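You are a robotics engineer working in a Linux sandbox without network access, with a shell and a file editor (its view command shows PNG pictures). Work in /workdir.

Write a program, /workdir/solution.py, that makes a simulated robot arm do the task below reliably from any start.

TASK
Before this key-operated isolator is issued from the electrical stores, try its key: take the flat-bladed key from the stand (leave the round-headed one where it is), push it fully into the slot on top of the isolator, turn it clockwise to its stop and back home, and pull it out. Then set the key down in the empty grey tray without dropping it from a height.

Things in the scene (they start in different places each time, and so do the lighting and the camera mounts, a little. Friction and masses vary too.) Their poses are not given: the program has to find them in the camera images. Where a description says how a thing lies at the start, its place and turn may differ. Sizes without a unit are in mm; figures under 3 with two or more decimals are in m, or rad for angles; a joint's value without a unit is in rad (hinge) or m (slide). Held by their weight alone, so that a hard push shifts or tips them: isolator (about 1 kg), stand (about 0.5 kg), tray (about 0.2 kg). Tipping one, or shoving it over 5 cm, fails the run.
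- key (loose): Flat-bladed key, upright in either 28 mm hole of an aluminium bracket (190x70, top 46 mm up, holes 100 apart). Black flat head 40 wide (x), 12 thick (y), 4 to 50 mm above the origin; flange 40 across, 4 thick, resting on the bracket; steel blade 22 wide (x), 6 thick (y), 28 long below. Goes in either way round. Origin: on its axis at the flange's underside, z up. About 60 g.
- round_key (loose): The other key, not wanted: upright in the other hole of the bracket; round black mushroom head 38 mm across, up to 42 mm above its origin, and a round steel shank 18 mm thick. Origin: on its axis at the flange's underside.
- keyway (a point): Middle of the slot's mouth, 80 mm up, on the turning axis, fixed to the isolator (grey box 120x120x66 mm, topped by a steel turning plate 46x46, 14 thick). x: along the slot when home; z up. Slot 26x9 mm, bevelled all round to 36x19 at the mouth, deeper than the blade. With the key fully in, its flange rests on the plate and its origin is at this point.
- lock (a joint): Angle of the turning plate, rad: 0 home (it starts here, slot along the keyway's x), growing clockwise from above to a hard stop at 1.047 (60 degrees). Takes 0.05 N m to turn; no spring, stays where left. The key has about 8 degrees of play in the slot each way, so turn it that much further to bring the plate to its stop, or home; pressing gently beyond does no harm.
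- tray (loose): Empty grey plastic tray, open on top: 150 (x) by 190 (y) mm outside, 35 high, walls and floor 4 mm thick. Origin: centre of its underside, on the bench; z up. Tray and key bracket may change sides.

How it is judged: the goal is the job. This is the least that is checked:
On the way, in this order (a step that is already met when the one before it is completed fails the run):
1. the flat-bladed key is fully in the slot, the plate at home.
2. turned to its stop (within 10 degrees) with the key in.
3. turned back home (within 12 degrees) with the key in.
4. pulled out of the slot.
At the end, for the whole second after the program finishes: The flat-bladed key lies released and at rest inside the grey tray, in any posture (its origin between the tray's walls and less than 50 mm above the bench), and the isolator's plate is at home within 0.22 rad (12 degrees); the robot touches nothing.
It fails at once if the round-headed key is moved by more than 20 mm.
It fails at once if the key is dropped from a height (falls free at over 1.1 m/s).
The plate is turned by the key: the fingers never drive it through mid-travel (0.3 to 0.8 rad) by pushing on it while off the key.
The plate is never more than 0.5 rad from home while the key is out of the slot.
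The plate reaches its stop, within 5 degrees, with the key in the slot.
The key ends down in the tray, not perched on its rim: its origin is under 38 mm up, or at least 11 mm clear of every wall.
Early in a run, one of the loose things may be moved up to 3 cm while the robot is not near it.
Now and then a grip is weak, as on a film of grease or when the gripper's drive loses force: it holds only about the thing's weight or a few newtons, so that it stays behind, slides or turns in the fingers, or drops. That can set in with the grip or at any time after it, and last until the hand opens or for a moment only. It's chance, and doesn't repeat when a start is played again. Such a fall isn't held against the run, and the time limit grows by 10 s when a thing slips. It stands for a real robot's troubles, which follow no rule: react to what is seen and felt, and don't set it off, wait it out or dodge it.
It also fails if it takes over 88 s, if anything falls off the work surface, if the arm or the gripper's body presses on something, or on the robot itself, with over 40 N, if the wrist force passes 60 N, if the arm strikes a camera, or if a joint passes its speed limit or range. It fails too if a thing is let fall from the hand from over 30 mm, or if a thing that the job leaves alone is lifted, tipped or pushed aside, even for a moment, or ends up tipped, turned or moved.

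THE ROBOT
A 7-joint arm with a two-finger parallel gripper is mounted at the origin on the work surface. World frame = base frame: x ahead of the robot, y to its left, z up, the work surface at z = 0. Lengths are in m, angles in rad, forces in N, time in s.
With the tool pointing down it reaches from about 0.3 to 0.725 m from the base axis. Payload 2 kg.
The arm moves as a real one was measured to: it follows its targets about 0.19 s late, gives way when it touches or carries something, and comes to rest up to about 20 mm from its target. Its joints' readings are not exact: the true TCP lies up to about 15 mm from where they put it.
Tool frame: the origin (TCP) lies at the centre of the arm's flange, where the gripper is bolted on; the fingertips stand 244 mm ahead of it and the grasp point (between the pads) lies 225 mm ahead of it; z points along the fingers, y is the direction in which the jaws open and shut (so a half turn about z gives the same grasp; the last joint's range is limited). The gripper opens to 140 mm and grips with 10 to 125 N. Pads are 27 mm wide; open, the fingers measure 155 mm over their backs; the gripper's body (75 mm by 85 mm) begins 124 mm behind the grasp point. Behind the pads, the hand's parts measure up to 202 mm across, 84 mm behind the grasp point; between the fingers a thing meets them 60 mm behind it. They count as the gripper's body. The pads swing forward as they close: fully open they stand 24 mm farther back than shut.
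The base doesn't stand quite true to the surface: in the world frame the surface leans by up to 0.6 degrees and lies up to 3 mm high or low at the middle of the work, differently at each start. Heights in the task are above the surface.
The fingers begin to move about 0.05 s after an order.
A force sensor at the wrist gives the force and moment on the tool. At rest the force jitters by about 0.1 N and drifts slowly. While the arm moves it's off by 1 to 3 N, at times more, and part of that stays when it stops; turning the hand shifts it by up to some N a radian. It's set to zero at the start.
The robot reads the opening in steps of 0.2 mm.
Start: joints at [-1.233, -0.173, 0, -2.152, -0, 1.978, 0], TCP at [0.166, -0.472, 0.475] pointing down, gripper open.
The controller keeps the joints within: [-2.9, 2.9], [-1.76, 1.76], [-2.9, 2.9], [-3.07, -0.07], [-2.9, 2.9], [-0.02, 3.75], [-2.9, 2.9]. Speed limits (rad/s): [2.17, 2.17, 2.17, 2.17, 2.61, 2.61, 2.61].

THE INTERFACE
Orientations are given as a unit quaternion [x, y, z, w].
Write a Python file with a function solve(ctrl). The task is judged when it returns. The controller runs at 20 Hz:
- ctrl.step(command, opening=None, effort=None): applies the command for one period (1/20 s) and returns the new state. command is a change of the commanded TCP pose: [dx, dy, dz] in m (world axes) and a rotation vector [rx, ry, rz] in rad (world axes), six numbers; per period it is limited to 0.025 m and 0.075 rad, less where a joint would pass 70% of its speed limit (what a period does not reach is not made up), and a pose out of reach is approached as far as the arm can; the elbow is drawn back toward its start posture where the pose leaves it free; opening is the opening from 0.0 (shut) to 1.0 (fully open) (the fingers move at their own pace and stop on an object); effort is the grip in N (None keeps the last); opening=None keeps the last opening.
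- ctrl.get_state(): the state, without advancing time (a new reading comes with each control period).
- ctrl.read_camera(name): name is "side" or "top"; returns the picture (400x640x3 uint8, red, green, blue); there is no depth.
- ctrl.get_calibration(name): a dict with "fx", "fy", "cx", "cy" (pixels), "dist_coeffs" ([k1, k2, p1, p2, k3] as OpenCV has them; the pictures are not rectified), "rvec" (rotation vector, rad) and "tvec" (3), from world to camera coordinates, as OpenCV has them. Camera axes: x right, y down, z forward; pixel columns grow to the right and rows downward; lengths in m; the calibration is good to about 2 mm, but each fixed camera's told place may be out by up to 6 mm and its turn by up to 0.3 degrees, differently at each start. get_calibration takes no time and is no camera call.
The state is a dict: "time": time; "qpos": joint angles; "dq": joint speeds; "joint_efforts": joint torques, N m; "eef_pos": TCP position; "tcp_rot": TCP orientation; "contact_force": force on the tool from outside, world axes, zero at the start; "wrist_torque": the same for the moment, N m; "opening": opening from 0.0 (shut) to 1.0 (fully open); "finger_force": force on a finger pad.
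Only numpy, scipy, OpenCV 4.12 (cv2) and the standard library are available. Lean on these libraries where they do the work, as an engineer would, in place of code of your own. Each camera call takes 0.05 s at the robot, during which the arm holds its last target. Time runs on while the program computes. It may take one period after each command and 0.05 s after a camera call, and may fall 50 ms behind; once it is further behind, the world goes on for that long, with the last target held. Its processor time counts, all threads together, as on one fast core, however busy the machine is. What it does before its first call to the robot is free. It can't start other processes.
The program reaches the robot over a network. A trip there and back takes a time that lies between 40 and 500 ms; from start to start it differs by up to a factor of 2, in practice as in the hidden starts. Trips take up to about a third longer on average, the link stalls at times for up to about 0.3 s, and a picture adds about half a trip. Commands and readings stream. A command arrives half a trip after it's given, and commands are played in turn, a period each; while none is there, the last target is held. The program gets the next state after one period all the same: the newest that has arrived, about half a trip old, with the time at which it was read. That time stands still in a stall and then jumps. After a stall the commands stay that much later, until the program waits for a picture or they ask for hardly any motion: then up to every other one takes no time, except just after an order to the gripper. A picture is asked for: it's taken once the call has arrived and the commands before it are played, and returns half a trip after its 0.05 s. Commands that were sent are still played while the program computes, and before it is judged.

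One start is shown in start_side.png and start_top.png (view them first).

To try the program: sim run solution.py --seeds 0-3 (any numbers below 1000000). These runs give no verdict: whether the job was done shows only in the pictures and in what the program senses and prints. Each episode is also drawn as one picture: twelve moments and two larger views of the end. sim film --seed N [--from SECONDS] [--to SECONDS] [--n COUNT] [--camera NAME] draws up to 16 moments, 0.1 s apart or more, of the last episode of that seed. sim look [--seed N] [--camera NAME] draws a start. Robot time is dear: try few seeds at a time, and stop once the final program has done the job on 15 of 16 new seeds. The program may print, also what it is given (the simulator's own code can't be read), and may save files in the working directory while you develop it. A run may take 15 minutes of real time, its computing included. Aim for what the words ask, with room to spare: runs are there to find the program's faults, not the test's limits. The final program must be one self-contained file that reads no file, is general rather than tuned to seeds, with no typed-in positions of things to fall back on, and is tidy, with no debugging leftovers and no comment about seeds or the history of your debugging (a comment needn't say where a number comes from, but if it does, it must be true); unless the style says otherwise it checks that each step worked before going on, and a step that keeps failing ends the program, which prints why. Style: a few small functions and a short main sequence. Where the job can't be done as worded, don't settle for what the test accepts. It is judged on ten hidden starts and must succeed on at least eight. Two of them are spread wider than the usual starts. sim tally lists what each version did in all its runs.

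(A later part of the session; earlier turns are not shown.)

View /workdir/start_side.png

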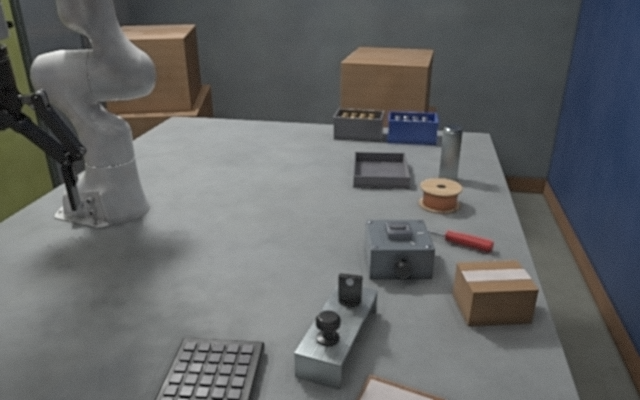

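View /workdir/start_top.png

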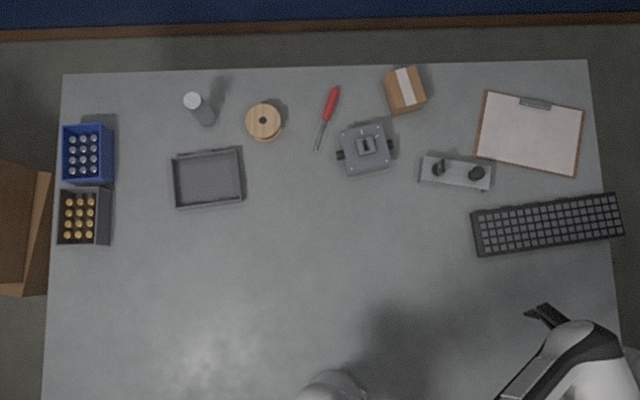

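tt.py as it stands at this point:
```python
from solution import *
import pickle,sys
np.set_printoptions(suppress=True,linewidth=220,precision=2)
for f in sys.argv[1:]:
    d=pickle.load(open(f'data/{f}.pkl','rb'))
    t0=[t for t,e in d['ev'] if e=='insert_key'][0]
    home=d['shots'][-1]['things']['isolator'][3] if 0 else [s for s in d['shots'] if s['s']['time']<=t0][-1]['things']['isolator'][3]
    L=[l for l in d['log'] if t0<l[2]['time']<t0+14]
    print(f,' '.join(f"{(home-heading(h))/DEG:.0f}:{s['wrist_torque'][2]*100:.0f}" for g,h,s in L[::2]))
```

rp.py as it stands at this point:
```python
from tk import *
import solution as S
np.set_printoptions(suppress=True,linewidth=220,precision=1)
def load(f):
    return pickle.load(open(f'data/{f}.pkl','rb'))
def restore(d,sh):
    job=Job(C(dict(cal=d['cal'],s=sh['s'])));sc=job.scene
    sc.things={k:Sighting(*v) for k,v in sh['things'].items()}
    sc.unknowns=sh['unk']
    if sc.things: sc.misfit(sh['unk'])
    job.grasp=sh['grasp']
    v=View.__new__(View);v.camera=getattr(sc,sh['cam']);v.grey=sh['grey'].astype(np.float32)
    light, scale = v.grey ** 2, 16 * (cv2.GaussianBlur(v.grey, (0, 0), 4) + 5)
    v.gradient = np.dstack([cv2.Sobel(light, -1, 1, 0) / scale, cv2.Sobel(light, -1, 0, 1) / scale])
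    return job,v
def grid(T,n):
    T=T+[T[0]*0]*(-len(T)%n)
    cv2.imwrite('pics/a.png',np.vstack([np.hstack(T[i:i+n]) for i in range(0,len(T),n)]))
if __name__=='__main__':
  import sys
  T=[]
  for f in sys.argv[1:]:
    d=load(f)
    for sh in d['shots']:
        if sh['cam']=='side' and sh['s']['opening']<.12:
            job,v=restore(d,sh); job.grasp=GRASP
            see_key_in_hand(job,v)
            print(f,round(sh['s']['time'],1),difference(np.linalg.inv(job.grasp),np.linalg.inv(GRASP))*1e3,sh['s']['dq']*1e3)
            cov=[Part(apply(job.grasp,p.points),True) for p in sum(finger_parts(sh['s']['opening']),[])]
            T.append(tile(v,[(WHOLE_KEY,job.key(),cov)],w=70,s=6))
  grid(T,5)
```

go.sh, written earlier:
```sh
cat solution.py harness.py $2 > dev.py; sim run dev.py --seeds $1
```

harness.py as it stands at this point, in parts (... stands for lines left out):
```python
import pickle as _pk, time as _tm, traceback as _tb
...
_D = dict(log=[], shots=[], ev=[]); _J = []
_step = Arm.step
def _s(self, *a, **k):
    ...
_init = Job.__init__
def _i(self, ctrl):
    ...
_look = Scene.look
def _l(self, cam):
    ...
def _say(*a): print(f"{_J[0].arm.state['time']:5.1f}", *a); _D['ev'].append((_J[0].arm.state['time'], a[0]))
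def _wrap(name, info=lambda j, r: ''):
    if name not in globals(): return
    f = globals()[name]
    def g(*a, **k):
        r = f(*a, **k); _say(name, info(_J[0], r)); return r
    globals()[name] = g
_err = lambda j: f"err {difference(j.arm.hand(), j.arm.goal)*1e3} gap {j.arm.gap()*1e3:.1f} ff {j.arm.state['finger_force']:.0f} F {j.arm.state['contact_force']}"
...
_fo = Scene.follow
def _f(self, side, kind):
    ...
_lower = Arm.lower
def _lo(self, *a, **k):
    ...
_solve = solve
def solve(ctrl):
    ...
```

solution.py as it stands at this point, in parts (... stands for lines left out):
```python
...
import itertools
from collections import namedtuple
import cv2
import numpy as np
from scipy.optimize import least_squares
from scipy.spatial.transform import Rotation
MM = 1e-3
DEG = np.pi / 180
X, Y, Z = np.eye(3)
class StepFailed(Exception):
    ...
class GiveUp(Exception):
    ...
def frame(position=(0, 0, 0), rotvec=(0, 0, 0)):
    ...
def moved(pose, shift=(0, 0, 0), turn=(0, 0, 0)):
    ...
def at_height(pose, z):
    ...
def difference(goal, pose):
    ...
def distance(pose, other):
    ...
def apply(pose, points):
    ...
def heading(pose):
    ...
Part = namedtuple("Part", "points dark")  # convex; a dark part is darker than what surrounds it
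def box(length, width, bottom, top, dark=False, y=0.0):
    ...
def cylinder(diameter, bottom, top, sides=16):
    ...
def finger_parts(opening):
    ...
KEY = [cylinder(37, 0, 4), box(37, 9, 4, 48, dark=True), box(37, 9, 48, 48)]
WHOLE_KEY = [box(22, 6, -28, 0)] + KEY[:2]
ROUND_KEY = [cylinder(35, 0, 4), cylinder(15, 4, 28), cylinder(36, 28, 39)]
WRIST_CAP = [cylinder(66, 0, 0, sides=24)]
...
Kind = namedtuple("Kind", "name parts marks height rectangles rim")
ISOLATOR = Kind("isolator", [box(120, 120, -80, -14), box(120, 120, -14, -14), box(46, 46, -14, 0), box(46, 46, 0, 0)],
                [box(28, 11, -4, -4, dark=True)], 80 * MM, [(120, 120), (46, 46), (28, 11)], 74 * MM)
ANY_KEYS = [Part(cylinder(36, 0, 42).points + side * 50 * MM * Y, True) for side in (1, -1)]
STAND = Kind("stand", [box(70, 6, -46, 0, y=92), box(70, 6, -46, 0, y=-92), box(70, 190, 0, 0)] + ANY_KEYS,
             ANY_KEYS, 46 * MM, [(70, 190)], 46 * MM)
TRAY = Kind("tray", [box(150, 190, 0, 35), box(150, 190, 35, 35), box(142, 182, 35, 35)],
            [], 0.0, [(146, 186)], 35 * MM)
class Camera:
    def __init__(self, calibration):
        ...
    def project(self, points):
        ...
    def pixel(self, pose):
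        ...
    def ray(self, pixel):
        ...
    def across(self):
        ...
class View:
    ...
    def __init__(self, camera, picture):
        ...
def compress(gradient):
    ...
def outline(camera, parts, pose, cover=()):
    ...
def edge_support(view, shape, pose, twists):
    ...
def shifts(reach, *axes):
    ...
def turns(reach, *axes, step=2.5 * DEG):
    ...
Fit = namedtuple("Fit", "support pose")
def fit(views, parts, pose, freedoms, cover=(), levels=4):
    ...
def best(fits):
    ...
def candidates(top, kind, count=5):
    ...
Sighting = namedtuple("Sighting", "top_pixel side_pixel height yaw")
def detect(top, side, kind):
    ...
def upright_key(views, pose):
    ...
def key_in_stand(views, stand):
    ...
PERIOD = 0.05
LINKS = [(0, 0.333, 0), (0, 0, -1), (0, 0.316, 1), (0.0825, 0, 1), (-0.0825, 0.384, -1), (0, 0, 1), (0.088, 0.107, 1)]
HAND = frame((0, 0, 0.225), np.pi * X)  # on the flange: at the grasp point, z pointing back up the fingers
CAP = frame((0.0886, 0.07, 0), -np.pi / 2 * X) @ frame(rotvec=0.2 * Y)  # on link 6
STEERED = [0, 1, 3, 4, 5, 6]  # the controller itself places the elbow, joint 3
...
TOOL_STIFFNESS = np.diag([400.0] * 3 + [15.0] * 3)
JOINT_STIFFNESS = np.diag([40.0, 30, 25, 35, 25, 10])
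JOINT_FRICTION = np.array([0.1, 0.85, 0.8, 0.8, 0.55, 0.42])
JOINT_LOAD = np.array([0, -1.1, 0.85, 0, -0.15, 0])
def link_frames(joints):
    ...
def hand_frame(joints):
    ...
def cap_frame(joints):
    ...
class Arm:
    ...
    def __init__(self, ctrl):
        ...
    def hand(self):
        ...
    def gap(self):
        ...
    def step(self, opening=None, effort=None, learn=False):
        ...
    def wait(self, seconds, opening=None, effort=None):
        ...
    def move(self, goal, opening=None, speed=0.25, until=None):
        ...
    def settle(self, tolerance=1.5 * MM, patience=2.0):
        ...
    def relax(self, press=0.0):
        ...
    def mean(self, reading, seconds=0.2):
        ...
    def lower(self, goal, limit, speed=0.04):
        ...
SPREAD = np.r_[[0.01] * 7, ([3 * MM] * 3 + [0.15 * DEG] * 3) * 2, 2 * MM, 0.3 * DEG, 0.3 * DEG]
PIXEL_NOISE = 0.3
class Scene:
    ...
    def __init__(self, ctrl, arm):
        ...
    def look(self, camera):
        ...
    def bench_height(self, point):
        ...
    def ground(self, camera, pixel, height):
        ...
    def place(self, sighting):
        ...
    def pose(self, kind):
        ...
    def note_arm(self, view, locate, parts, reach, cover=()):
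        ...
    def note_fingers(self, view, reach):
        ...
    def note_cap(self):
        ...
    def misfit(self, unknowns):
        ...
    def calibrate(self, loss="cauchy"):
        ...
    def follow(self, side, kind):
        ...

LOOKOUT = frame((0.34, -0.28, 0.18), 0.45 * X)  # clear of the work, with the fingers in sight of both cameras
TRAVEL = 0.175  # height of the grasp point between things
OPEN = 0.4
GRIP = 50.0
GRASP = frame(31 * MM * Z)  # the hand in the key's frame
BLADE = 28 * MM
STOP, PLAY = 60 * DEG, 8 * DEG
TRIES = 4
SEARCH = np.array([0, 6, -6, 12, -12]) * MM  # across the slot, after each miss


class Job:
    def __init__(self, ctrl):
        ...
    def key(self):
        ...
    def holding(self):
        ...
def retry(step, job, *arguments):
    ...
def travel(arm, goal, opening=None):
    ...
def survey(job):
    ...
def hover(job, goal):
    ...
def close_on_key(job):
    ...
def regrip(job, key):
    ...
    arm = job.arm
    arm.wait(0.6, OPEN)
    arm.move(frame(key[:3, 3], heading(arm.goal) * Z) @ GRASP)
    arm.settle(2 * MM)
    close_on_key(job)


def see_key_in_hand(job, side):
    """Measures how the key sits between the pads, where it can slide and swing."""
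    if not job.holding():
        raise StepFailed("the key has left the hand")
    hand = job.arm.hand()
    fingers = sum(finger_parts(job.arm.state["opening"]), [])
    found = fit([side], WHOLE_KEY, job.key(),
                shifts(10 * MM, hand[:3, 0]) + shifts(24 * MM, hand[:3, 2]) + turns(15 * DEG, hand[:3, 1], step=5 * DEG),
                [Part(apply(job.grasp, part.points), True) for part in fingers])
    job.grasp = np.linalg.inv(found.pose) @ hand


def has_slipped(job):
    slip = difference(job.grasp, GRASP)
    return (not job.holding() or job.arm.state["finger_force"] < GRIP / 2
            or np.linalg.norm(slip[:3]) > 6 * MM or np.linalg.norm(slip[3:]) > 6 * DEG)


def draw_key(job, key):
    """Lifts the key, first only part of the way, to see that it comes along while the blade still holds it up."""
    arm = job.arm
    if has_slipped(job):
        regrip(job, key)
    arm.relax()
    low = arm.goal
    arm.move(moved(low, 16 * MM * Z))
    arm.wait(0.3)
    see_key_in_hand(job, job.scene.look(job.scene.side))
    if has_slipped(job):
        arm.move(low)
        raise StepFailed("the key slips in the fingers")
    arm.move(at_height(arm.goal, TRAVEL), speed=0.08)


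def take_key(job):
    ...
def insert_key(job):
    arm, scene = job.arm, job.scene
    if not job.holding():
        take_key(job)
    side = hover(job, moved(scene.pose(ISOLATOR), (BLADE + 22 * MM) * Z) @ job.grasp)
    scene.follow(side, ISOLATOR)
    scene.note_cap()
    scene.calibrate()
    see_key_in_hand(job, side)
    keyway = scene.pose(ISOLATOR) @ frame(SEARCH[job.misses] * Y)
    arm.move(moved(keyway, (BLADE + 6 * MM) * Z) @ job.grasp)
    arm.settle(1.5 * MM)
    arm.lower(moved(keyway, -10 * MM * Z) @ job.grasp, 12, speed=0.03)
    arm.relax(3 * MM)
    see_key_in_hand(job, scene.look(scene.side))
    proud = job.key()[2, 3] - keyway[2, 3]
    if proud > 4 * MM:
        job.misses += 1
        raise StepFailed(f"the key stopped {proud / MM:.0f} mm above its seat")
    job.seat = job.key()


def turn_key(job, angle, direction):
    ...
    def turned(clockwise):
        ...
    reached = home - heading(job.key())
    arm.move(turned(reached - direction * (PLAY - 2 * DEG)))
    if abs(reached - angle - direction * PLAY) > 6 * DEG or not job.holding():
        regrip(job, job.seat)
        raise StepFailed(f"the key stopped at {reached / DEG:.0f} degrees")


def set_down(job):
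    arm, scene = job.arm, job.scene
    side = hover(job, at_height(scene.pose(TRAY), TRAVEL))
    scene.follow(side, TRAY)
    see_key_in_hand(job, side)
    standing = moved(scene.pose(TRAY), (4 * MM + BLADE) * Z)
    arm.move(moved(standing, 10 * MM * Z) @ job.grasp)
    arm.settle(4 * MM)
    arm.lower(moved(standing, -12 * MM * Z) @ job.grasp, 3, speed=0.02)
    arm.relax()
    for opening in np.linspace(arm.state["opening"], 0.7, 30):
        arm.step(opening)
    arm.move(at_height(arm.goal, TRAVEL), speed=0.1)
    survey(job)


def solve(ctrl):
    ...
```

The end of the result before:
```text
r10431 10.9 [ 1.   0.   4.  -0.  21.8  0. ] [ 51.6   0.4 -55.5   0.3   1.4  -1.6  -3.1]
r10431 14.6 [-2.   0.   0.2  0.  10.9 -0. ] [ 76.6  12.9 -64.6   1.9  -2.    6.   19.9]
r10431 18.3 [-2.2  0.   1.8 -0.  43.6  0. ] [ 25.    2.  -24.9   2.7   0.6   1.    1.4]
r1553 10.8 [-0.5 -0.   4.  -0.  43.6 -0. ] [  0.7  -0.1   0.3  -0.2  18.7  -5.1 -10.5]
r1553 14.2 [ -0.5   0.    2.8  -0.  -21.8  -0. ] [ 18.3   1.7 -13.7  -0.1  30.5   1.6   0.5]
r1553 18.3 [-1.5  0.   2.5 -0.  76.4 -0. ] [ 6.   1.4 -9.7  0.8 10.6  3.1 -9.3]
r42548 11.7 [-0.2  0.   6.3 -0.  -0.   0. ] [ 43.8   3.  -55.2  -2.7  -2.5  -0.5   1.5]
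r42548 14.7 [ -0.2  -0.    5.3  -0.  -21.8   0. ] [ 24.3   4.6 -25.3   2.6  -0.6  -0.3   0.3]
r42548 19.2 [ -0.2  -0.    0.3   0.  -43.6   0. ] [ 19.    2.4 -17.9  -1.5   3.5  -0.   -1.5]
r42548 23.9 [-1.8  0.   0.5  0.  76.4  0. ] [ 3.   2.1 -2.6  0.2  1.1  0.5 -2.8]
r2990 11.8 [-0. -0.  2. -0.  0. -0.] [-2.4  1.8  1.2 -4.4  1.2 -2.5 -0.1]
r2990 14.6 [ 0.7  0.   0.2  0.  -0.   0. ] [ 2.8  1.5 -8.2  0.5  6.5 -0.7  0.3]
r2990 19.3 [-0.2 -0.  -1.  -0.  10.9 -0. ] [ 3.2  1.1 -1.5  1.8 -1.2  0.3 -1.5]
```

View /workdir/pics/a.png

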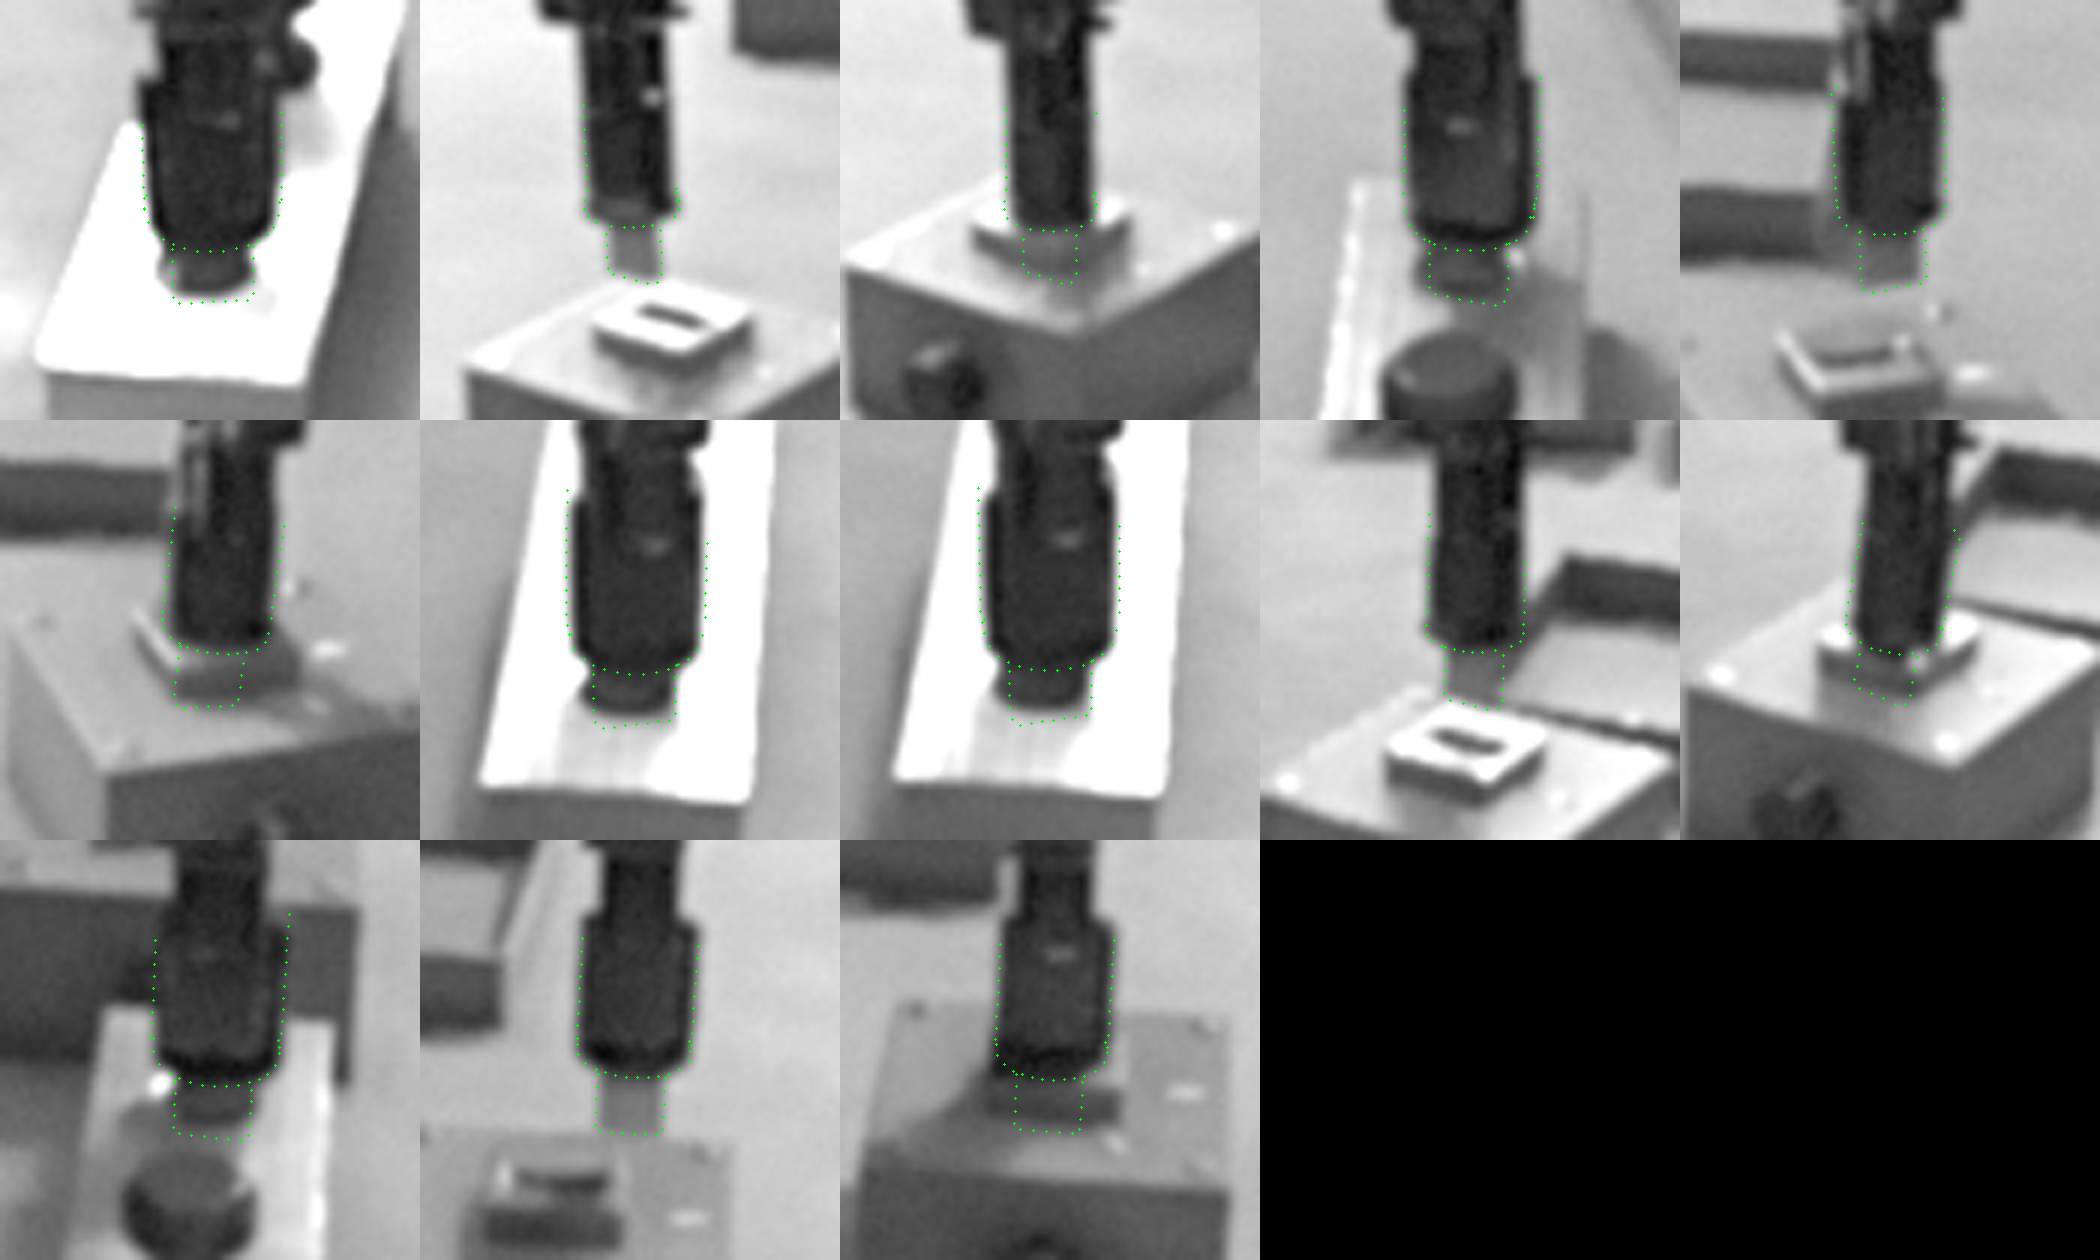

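```bash
cd /workdir; python3 - <<'E'
s=open('solution.py').read()
a=s.index('def see_key_in_hand');b=s.index('def draw_key')
s=s[:a]+'''def see_key_in_hand(job, side, parts):
    """Measures how the key sits between the pads, where it can slide and swing."""
    if not job.holding():
        raise StepFailed("the key has left the hand")
    hand = job.arm.hand()
    key = hand @ np.linalg.inv(GRASP)
    fingers = [Part(apply(GRASP, part.points), True) for part in sum(finger_parts(job.arm.state["opening"]), [])]
    sliding = shifts(10 * MM, hand[:3, 0]) + shifts(24 * MM, hand[:3, 2])
    straight = fit([side], parts, key, sliding, fingers)
    swung = fit([side], parts, key, sliding + turns(24 * DEG, hand[:3, 1], step=6 * DEG), fingers)
    job.grasp = np.linalg.inv(swung.pose if swung.support > 1.2 * straight.support else straight.pose) @ hand


def has_slipped(job):
    """Whether the grip has lost force, or the key has slid out or swung."""
    slip = difference(job.grasp, GRASP)
    return (not job.holding() or job.arm.state["finger_force"] < GRIP / 2
            or max(abs(slip[0]), slip[2]) > 6 * MM or abs(slip[4]) > 6 * DEG)


'''+s[b:]
s=s.replace("see_key_in_hand(job, job.scene.look(job.scene.side))","see_key_in_hand(job, job.scene.look(job.scene.side), KEY)").replace("see_key_in_hand(job, side)\n","see_key_in_hand(job, side, WHOLE_KEY)\n").replace("see_key_in_hand(job, scene.look(scene.side))","see_key_in_hand(job, scene.look(scene.side), KEY)")
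s=s.replace("if proud > 4 * MM","if proud > 7 * MM").replace("arm.relax(3 * MM)","arm.relax(PRESS)")
a=s.index('    if has_slipped(job):\n        regrip(job, job.seat)');b=s.index('def set_down')
s=s[:a]+'''    def passed():
        return direction * (home - heading(job.key()) - angle)

    if has_slipped(job):
        regrip(job, job.seat)
    arm.relax(PRESS)
    arm.move(turned(angle + direction * 2 * DEG))
    arm.wait(0.3)
    torques, felt = [], False
    for beyond in np.arange(2, 19, 0.3) * DEG:
        arm.goal = turned(angle + direction * beyond)
        arm.step()
        torques.append(direction * arm.state["wrist_torque"][2])
        felt = passed() > PLAY - 1 * DEG and min(torques[-2:]) > np.percentile(torques, 30) + 0.05
        if felt:
            break
    firm = job.holding() and arm.gap() < 12.5 * MM
    arm.move(turned(angle + direction * (passed() - PLAY)))
    if not (felt and firm):
        regrip(job, job.seat)
        raise StepFailed("no stop was felt" if firm else "the key twisted in the fingers")


'''+s[b:]
s=s.replace("STOP, PLAY =","PRESS = 10 * MM  # leaning on the key keeps it seated and steadies the isolator\nSTOP, PLAY =")
open('solution.py','w').write(s)
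h=open('harness.py').read()
h=h.replace("    globals()[name] = g","    g.__name__ = name; globals()[name] = g")
open('harness.py','w').write(h)
E
sh go.sh 4-7
```

```text
seed 4: ran (44.88 s, 2.1 s of it while the program computed)
  peaks (forces smoothed over 0.04 s; joint_speed as a share of its limit): {'wrist_N': 8.76, 'joint_speed': 0.44}
  printed:
      3.1 survey [[0.7, -0.04], [0.56, -0.16], [0.5, 0.2]]
     10.4   lower 0.2 [-0.3 -0.3  0.6]
     11.1 close_on_key err [ 0.   0.   0.  -2.3 -1.8  0.2] gap 10.7 ff 50 F [ 2.6  0.4 -0.3]
     11.9 see_key_in_hand [ 1.   0.   3.2  0.   0.  -0. ]
     12.9 draw_key 
     12.9 take_key 
     15.7   moved isolator 17.5 [-4.3 -3.4] 0.9
     16.0 see_key_in_hand [-3.2  0.   1.8  0.   0.   0. ]
     20.6   lower 5.2 [-0.5 -0.2 11.9]
     20.9 see_key_in_hand [-3.5 -0.   2.3 -0.   0.  -0. ]
     20.9 insert_key key-keyway [-0.6 -0.2  2.4 -0.9 -5.1  1.7] F [ 0.4 -0.4  4.4] dq [-1.1  6.3  4.3 -9.8 12.6  0.1 -0. ] res 0.1 n 5
     25.1 turn_key 73.5 None
     28.8 turn_key -8.9 None
     29.6 see_key_in_hand [-3.5 -0.   3.   0.   0.  -0. ]
     30.3 draw_key 
     32.7   moved tray 2.5 [-0.9  0.1] 2.8
     32.7 see_key_in_hand [-4.5  0.   2.5  0.  -0.   0. ]
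     36.3   lower 9.1 [ 0.4  0.1 14.5]
     42.6 survey [[0.7, -0.02], [0.56, -0.16], [0.47, 0.2]]
     42.6 set_down 
     42.6 end data/r20919.pkl
seed 5: ran (45.46 s, 2.09 s of it while the program computed)
  peaks (forces smoothed over 0.04 s; joint_speed as a share of its limit): {'wrist_N': 8.74, 'joint_speed': 0.5}
  printed:
      3.3 survey [[0.68, -0.01], [0.54, 0.33], [0.45, -0.14]]
     12.6   lower -0.4 [ 0.9 -0.6  1.2]
     13.2 close_on_key err [ 0.   0.   0.   3.8 -1.4 -0.8] gap 10.7 ff 50 F [-0.6 -0.9 -1.3]
     14.1 see_key_in_hand [ 0.3  0.   1.   0.  -0.  -0. ]
     15.1 draw_key 
     15.1 take_key 
     17.9   moved isolator 22.0 [8.1 3.1] 2.2
     18.1 see_key_in_hand [ 0.3 -0.   2.2 -0.  -0.  -0. ]
     21.6   lower 6.6 [ 1.4 -0.7 10.6]
     21.8 see_key_in_hand [-0.3 -0.   3.  -0.   0.   0. ]
     21.8 insert_key key-keyway [ 1.  -0.6  1.4 -0.3 -3.2  6.3] F [-1.2 -1.   7.1] dq [ 0.5  9.9  5.  -0.3 16.  -6.5 -0. ] res 0.3 n 5
     26.4 turn_key 75.3 None
     30.0 turn_key -8.3 None
     31.0 see_key_in_hand [-0.3  0.   2.7 -0.  -0.   0. ]
     31.6 draw_key 
     34.3 see_key_in_hand [-0.5 -0.   3.3 -0.  -0.  -0. ]
     38.0   lower 6.4 [ 1.3 -0.4 11.5]
     43.2 survey [[0.7, -0.01], [0.54, 0.34], [0.45, -0.14]]
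     43.2 set_down 
     43.2 end data/r9566.pkl
seed 6: ran (45.47 s, 1.95 s of it while the program computed)
  peaks (forces smoothed over 0.04 s; joint_speed as a share of its limit): {'wrist_N': 13.37, 'joint_speed': 0.57}
  printed:
      3.2 survey [[0.5, 0.06], [0.65, 0.37], [0.44, -0.22]]
     13.2   lower -0.7 [ 1.  -1.5 -0.8]
     13.8 close_on_key err [ 0.   0.   0.   2.1 -2.   1.3] gap 10.9 ff 50 F [-0.9 -0.2 -0.3]
     14.9 see_key_in_hand [-2.5 -0.   0.8 -0.  -0.  -0. ]
     15.9 draw_key 
     15.9 take_key 
     18.6   moved isolator 19.8 [-8.2  1.2] 0.0
     18.8 see_key_in_hand [-0.3 -0.   3.2 -0.   0.  -0. ]
     22.5   lower 7.1 [-0.3  0.3 11.2]
     22.9 see_key_in_hand [-0.5 -0.   2.8  0.  -0.  -0. ]
     22.9 insert_key key-keyway [-0.4  0.3  0.7  0.4 -5.3 -0.5] F [-4.1 -0.2  6.8] dq [-0.4  2.7  9.9 -6.2  8.6 -1.2  0. ] res 0.1 n 4
     27.0 turn_key 72.4 None
     30.8 turn_key -10.0 None
     31.7 see_key_in_hand [-0.3  0.   2.7  0.  -0.  -0. ]
     32.3 draw_key 
     34.5 see_key_in_hand [ 1.  -0.   4.8 -0.  -0.   0. ]
     38.1   lower 8.9 [ 0.4  0.3 14.1]
     43.2 survey [[0.48, 0.05], [0.65, 0.37], [0.44, -0.23]]
     43.2 set_down 
     43.2 end data/r4002.pkl
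seed 7: ran (42.59 s, 1.89 s of it while the program computed)
  peaks (forces smoothed over 0.04 s; joint_speed as a share of its limit): {'wrist_N': 9.41, 'joint_speed': 0.45}
  printed:
      3.1 survey [[0.58, 0.02], [0.58, -0.21], [0.46, 0.3]]
     10.0   lower 0.2 [-0.6 -0.3  0.5]
     10.6 close_on_key err [ 0.   0.   0.  -1.5  0.2 -0.1] gap 10.7 ff 50 F [-1.4  0.6 -0.5]
     11.7 see_key_in_hand [ 0.   0.   1.7  0.  -0.   0. ]
     12.7 draw_key 
     12.7 take_key 
     15.4 see_key_in_hand [ 0.5 -0.   0.5  0.  -0.  -0. ]
     18.5   lower 6.9 [ 0.7 -1.  11.7]
     18.8 see_key_in_hand [-0.2  0.  -0.5  0.   0.   0. ]
     18.8 insert_key key-keyway [ 0.2 -0.8  0.7 -2.1 -6.8  1.3] F [-2.7  0.2  6.6] dq [  1.9  -2.7   3.9 -11.6  13.    2.4  -0. ] res 0.2 n 4
     22.9 turn_key 72.4 None
     26.7 turn_key -10.2 None
     27.7 see_key_in_hand [ 0.   0.   0.3 -0.  -0.  -0. ]
     28.3 draw_key 
     30.7   moved tray 24.7 [ 8.4 -0.8] 0.6
     30.7 see_key_in_hand [-0.   0.  -2.8  0.   0.   0. ]
     34.0   lower 8.0 [ 0.5 -0.2 11.2]
     40.3 survey [[0.59, 0.03], [0.58, -0.21], [0.49, 0.31]]
     40.3 set_down 
     40.3 end data/r19173.pkl
seed 4 drawn, picture: /workdir/pics/film_34_4.png
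seed 5 drawn, picture: /workdir/pics/film_34_5.png
seed 6 drawn, picture: /workdir/pics/film_34_6.png
seed 7 drawn, picture: /workdir/pics/film_34_7.png
4 run
```

View /workdir/pics/film_34_4.png

```bash
cd /workdir; python3 tt.py r20919 r9566 r4002 r19173 | cut -c1-700; cat > end.py <<'E'
from rp import *
import sys
T=[]
for f in sys.argv[1:]:
    d=load(f)
    for k in (TRAY,ISOLATOR):
      for sh in d['shots'][-2:]:
        job,v=restore(d,sh)
        T.append(tile(v,[(k.parts[-1:],job.scene.pose(k))],w=90,s=5 if len(sys.argv)<6 else 3))
grid(T,4 if len(sys.argv)<6 else 8)
E
python3 end.py r20919 r9566 r4002 r19173; python3 -c "
from rp import *
np.set_printoptions(precision=2)
d=load('r20919')
for g,h,s in d['log'][::2]:
    if 34<s['time']<39.5: print(round(s['time'],2),g[:3,3]*1e3,h[:3,3]*1e3,s['contact_force'],round(s['opening']*140,1))"
```

View /workdir/pics/a.png

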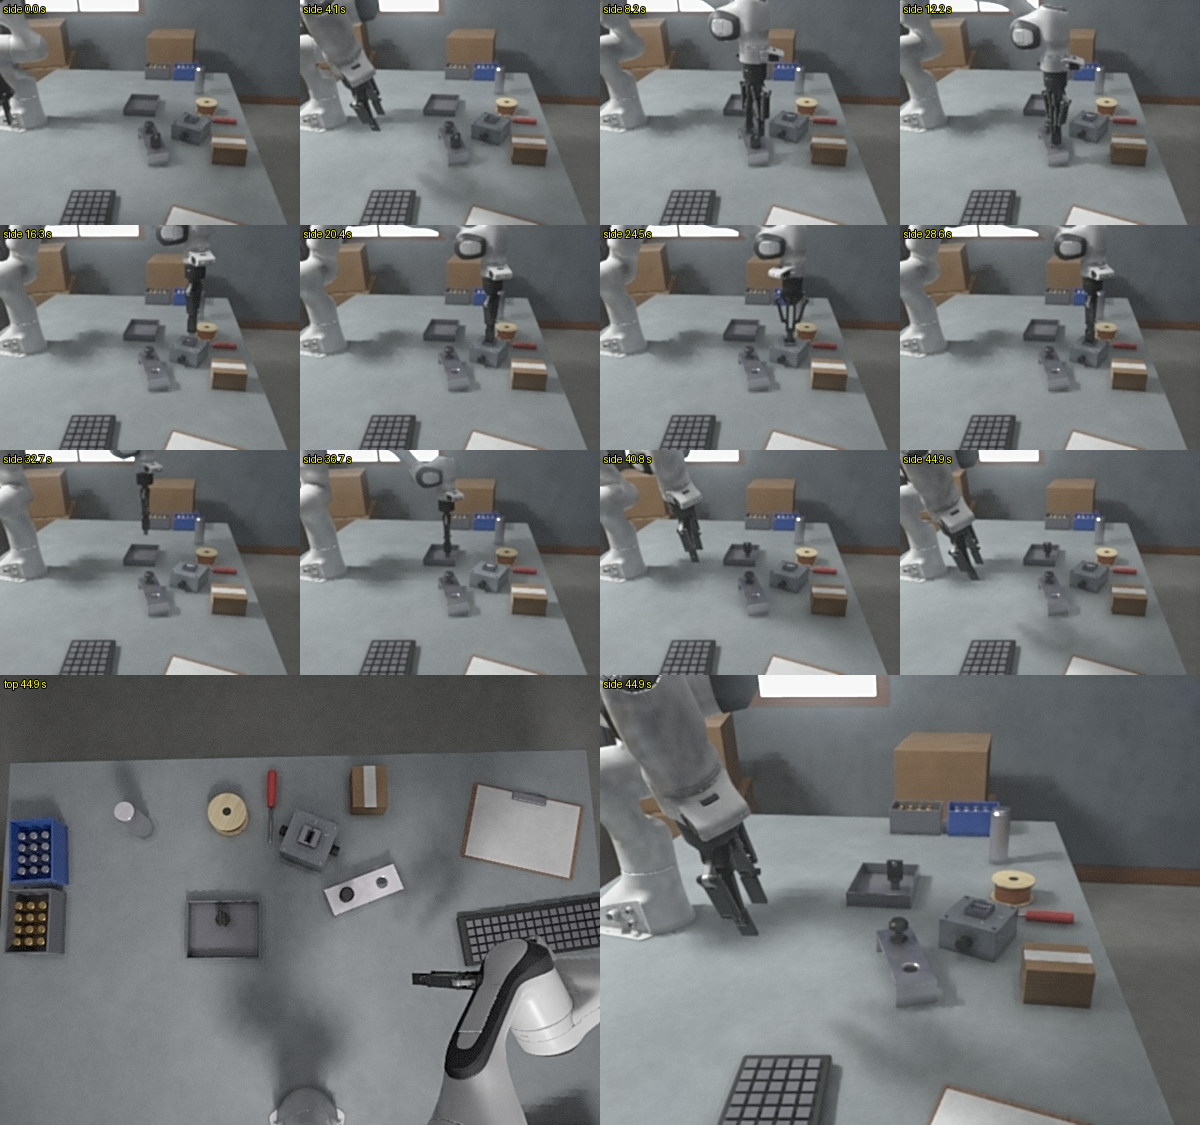

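```text
r20919 -0:-0 -0:-1 -0:0 0:2 2:3 3:3 7:1 11:5 16:7 21:5 26:6 32:5 38:5 44:4 49:4 53:4 57:3 58:4 61:3 61:4 62:4 62:5 62:4 62:5 63:5 63:5 64:4 65:5 66:5 66:6 67:5 67:5 68:6 69:6 69:5 70:6 70:6 71:4 72:7 72:14 73:18 73:19 74:16 73:2 69:2 66:-2 65:-3 62:-4 59:-3 55:-3 50:-6 49:-5 39:-5 34:-6 29:-5 25:-5 18:-5 13:-5 8:-5 5:-5 1:-4 -0:-3 -1:-4 -1:-4 -1:-4 -1:-5 -2:-5 -2:-4 -3:-4 -4:-4 -4:-5 -5:-4 -5:-4 -6:-4 -6:-4 -7:-10 -8:-15 -8:-15 -9:-14 -9:-13 -7:1 -3:-1 -1:-0 -0:-0 0:0 0:1 0:1 0:1 0:1 0:0 0:0 1:0 1:1 1:-0 0:-0 0:-0 -1:1 -3:3 -5:2 -7:3 -10:2 -13:2 -16:2 -17:2 -20:3 -22:5 -22:2 -22:3 -22:2 -22:1 -22:1 -22:1 -22:2 -22:1 -22:1 -22:1 -22:2 -22:2 -23:1 -23:2 -24:2 -24:2 -24:2 -25:2 -25:2 -25:2 -25:
r9566 -0:2 -0:2 -0:5 0:6 2:4 4:6 7:7 10:5 16:7 21:8 26:6 32:6 35:6 44:4 49:7 53:4 56:3 59:3 60:3 61:3 61:3 61:3 62:3 62:3 63:3 63:4 64:5 64:4 65:3 66:3 66:3 67:3 67:3 68:2 69:3 69:4 70:4 71:4 71:4 72:4 72:4 73:4 73:5 74:9 74:16 75:16 75:16 74:-2 71:0 68:1 66:-2 63:-4 60:-8 56:-8 52:-7 47:-5 43:-6 43:-6 30:-0 26:-5 23:-3 18:-4 13:-2 8:-1 5:-2 1:-0 -0:0 -1:-1 -2:0 -2:-1 -2:-0 -2:-1 -3:-1 -3:-0 -4:-1 -5:-0 -5:-0 -6:1 -7:-6 -7:-10 -8:-9 -8:-9 -9:-11 -9:-10 -8:6 -4:2 -1:-0 -1:2 1:2 1:3 1:3 1:4 1:4 1:4 1:4 1:4 1:3 1:4 1:3 1:2 0:2 0:2 -0:3 -0:1 -0:2 -1:3 -1:2 -1:4 -1:3 -1:4 -2:3 -2:3 -2:4 -2:4 -2:5 -2:5 -2:3 -2:4 -2:4 -2:4 -2:2 -2:3 -2:5 -2:4 -2:4 -2:5 -2:4 -2:3 -2:3 -2:4 -2:3 -2:4 -2:5
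r4002 0:-7 0:-6 0:-6 0:-4 1:-2 4:-1 8:-1 12:5 17:3 22:4 26:6 33:6 39:6 44:6 49:5 53:6 56:4 59:4 60:5 61:5 61:6 61:6 62:6 62:6 63:5 63:4 64:4 64:4 65:4 66:5 66:6 67:6 67:6 68:5 68:6 69:6 70:6 70:7 71:12 71:16 72:20 72:20 72:12 70:-5 66:2 64:-1 62:-3 60:-7 56:-7 52:-7 47:-7 41:-7 37:-7 29:-9 23:-8 17:-8 13:-8 7:-8 4:-9 1:-8 -1:-11 -1:-11 -2:-12 -2:-12 -2:-13 -2:-13 -3:-13 -3:-13 -4:-13 -5:-14 -5:-15 -6:-15 -6:-15 -7:-14 -8:-13 -8:-16 -9:-21 -9:-23 -10:-24 -10:-22 -10:-22 -6:-3 -3:-6 -2:-4 -2:-5 -1:-5 -1:-4 -1:-5 -1:-5 -1:-5 -1:-4 -1:-5 -1:-4 -1:-5 -1:-5 -2:-4 -3:-3 -4:-4 -5:-5 -7:-5 -9:-4 -11:-6 -12:-7 -14:-5 -16:-6 -17:-6 -17:-5 -17:-6 -17:-5 -18:-5 -18:-4 -18:-4 -17:-6 -17:-6 -17:-6 -17:-5 -
r19173 -0:4 -0:4 -0:4 0:5 1:4 3:4 7:7 11:8 17:7 22:7 27:6 34:6 39:5 45:6 49:5 54:5 57:5 60:4 61:4 61:4 61:5 62:6 62:5 62:4 63:5 63:4 64:5 65:4 65:5 66:5 67:6 67:5 68:5 68:5 69:5 69:5 70:5 70:5 71:11 71:16 72:17 72:18 73:16 72:4 68:1 65:0 63:-1 61:-6 58:-6 53:-6 49:-5 43:-6 37:-5 31:-5 26:-5 20:-6 14:-5 9:-5 5:-4 2:-4 0:-4 -1:-4 -1:-4 -1:-4 -2:-5 -2:-6 -2:-7 -3:-7 -4:-7 -4:-6 -5:-6 -5:-7 -6:-7 -6:-6 -7:-6 -8:-7 -8:-10 -9:-12 -9:-16 -10:-16 -11:-15 -10:-2 -8:6 -5:-1 -3:-2 -2:1 -1:0 -1:1 -1:1 -1:1 -1:1 -1:1 -1:1 -1:1 -1:1 -1:1 -1:1 -2:0 -2:1 -3:1 -4:1 -4:1 -6:1 -6:1 -7:2 -8:1 -9:1 -9:1 -9:1 -10:1 -10:2 -9:2 -9:1 -9:2 -9:2 -9:1 -9:2 -9:1 -9:1 -9:2 -9:1 -10:2 -10:1 -10:2 -10:1 -10:1 -10:1 -10:1 -
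34.12 [499.1  201.63  69.77] [497.11 201.14  68.33] [ 1.87 -0.28 -0.71] 10.7
34.23 [499.1  201.63  69.77] [498.65 202.05  69.6 ] [ 1.68 -0.56 -0.53] 10.7
34.3 [499.1  201.63  69.77] [499.13 202.33  70.  ] [ 1.5  -0.53 -0.54] 10.7
34.42 [499.1  201.63  69.77] [499.28 202.28  70.08] [ 1.46 -0.46 -0.72] 10.7
34.52 [499.1  201.63  69.77] [499.32 202.14  70.06] [ 1.46 -0.38 -0.7 ] 10.7
34.62 [499.1  201.63  69.77] [499.38 202.06  70.06] [ 1.43 -0.36 -0.56] 10.7
34.73 [499.1  201.63  69.26] [499.47 202.06  70.12] [ 1.41 -0.43 -0.69] 10.7
34.83 [499.1  201.63  67.85] [499.61 202.02  70.18] [ 1.53 -0.27 -0.96] 10.7
34.92 [499.1  201.63  65.75] [499.67 202.08  70.23] [ 1.46 -0.53 -0.91] 10.7
35.02 [499.1  201.63  63.16] [499.66 202.15  70.24] [ 1.58 -0.39 -0.78] 10.7
35.12 [499.1  201.63  60.27] [499.64 202.19  70.22] [ 1.69 -0.39 -0.82] 10.7
35.23 [499.1  201.63  57.28] [499.64 202.14  70.19] [ 1.74 -0.38 -0.87] 10.7
35.32 [499.1  201.63  54.38] [499.58 202.07  70.03] [ 1.62 -0.5  -0.81] 10.7
35.42 [499.1  201.63  51.79] [499.18 201.82  68.97] [ 1.44 -0.39 -0.62] 10.7
35.52 [499.1  201.63  49.69] [499.06 201.71  67.19] [ 1.44 -0.33 -0.54] 10.7
35.62 [499.1  201.63  48.28] [498.88 201.57  64.26] [ 1.93 -0.24 -0.49] 10.7
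35.72 [499.1  201.63  47.77] [499.31 201.63  62.4 ] [ 0.98 -0.45  5.08] 10.7
35.83 [499.1  201.63  47.77] [499.44 201.64  62.36] [ 0.26 -0.55  5.42] 10.7
35.89 [499.1  201.63  47.77] [499.46 201.65  62.34] [ 0.12 -0.7   6.59] 10.7
36.02 [499.1  201.63  47.77] [499.46 201.67  62.31] [-0.36 -0.88  7.97] 10.7
36.09 [499.1  201.63  47.77] [499.47 201.67  62.3 ] [-0.5  -0.57  8.19] 10.7
36.23 [499.1  201.63  47.77] [499.46 201.69  62.3 ] [-0.54 -0.78  8.61] 10.7
36.31 [499.46 201.69  62.3 ] [499.46 201.69  62.3 ] [-0.4  -0.71  8.41] 10.7
36.42 [499.46 201.69  62.3 ] [499.45 201.7   62.29] [-0.47 -0.87  8.54] 10.7
36.52 [499.46 201.69  62.3 ] [499.46 201.7   62.29] [-0.54 -0.77  8.66] 10.7
36.62 [499.46 201.69  62.3 ] [499.63 201.77  62.32] [-0.35 -0.7   7.98] 10.7
36.72 [499.46 201.69  62.3 ] [499.55 201.91  62.21] [ 0.81 -0.44 -0.89] 13.5
36.82 [499.46 201.69  62.3 ] [499.72 202.37  62.38] [ 1.32 -0.17  0.21] 19.4
36.91 [499.46 201.69  62.3 ] [500.46 202.68  63.03] [ 1.89 -0.43 -0.05] 25.1
36.98 [499.46 201.69  62.3 ] [500.85 202.81  63.39] [ 2.09 -0.33 -0.06] 28.7
37.11 [499.46 201.69  62.3 ] [501.04 202.93  63.6 ] [ 1.88 -0.22 -0.24] 37.2
37.23 [499.46 201.69  62.3 ] [501.03 202.94  63.6 ] [ 1.93 -0.31 -0.31] 43.5
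37.27 [499.46 201.69  62.3 ] [501.02 202.94  63.59] [ 1.72 -0.24 -0.09] 46.5
37.27 [499.46 201.69  62.3 ] [501.02 202.94  63.59] [ 1.72 -0.24 -0.09] 46.5
37.51 [499.46 201.69  62.3 ] [501.03 202.89  63.57] [ 1.72 -0.27 -0.14] 61.1
37.62 [499.46 201.69  62.3 ] [501.02 202.9   63.56] [ 2.   -0.27 -0.2 ] 67.7
37.73 [499.46 201.69  62.3 ] [501.03 202.86  63.54] [ 1.77 -0.1  -0.26] 73.6
37.83 [499.46 201.69  62.92] [501.06 202.78  63.55] [ 1.88 -0.27 -0.37] 79.8
37.92 [499.46 201.69  67.55] [501.09 202.74  63.56] [ 1.68 -0.35 -0.49] 85.5
38.02 [499.46 201.69  75.96] [501.09 202.73  63.55] [ 1.7  -0.2  -0.34] 91.7
38.11 [499.46 201.69  87.26] [501.09 202.71  63.55] [ 1.86 -0.29 -0.37] 97.4
38.21 [499.46 201.69 100.56] [501.11 202.63  63.54] [ 1.65 -0.45 -0.25] 98.0
38.32 [499.46 201.69 114.98] [501.01 202.53  64.05] [ 1.6  -0.45 -0.86] 98.0
38.41 [499.46 201.69 129.61] [500.93 202.56  66.85] [ 1.98 -0.66 -0.86] 98.0
38.52 [499.46 201.69 143.58] [501.41 202.86  75.25] [ 1.11 -0.33 -0.4 ] 98.0
38.62 [499.46 201.69 155.99] [502.07 203.17  85.46] [ 1.41 -0.89 -0.63] 98.0
38.72 [499.46 201.69 165.96] [502.77 203.48  99.25] [ 1.7  -0.32 -0.72] 98.0
38.83 [499.46 201.69 172.59] [503.27 203.8  115.86] [ 0.88 -0.36 -0.29] 98.0
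38.92 [499.46 201.69 175.  ] [503.45 203.98 131.4 ] [ 1.44 -1.04 -0.41] 98.0
39.02 [498.36 198.37 175.03] [503.39 204.06 146.06] [1.92 0.09 0.34] 98.0
39.1 [495.2  188.83 175.13] [503.24 204.03 155.91] [ 2.42 -0.47  0.24] 98.0
39.2 [490.22 173.76 175.29] [502.97 203.94 166.88] [ 1.42 -0.26  0.5 ] 98.0
39.33 [483.62 153.83 175.5 ] [502.62 203.73 175.91] [ 1.51 -0.21  0.3 ] 90.1
39.41 [475.63 129.71 175.75] [502.25 203.32 178.48] [ 1.47 -0.21  0.4 ] 69.3
```

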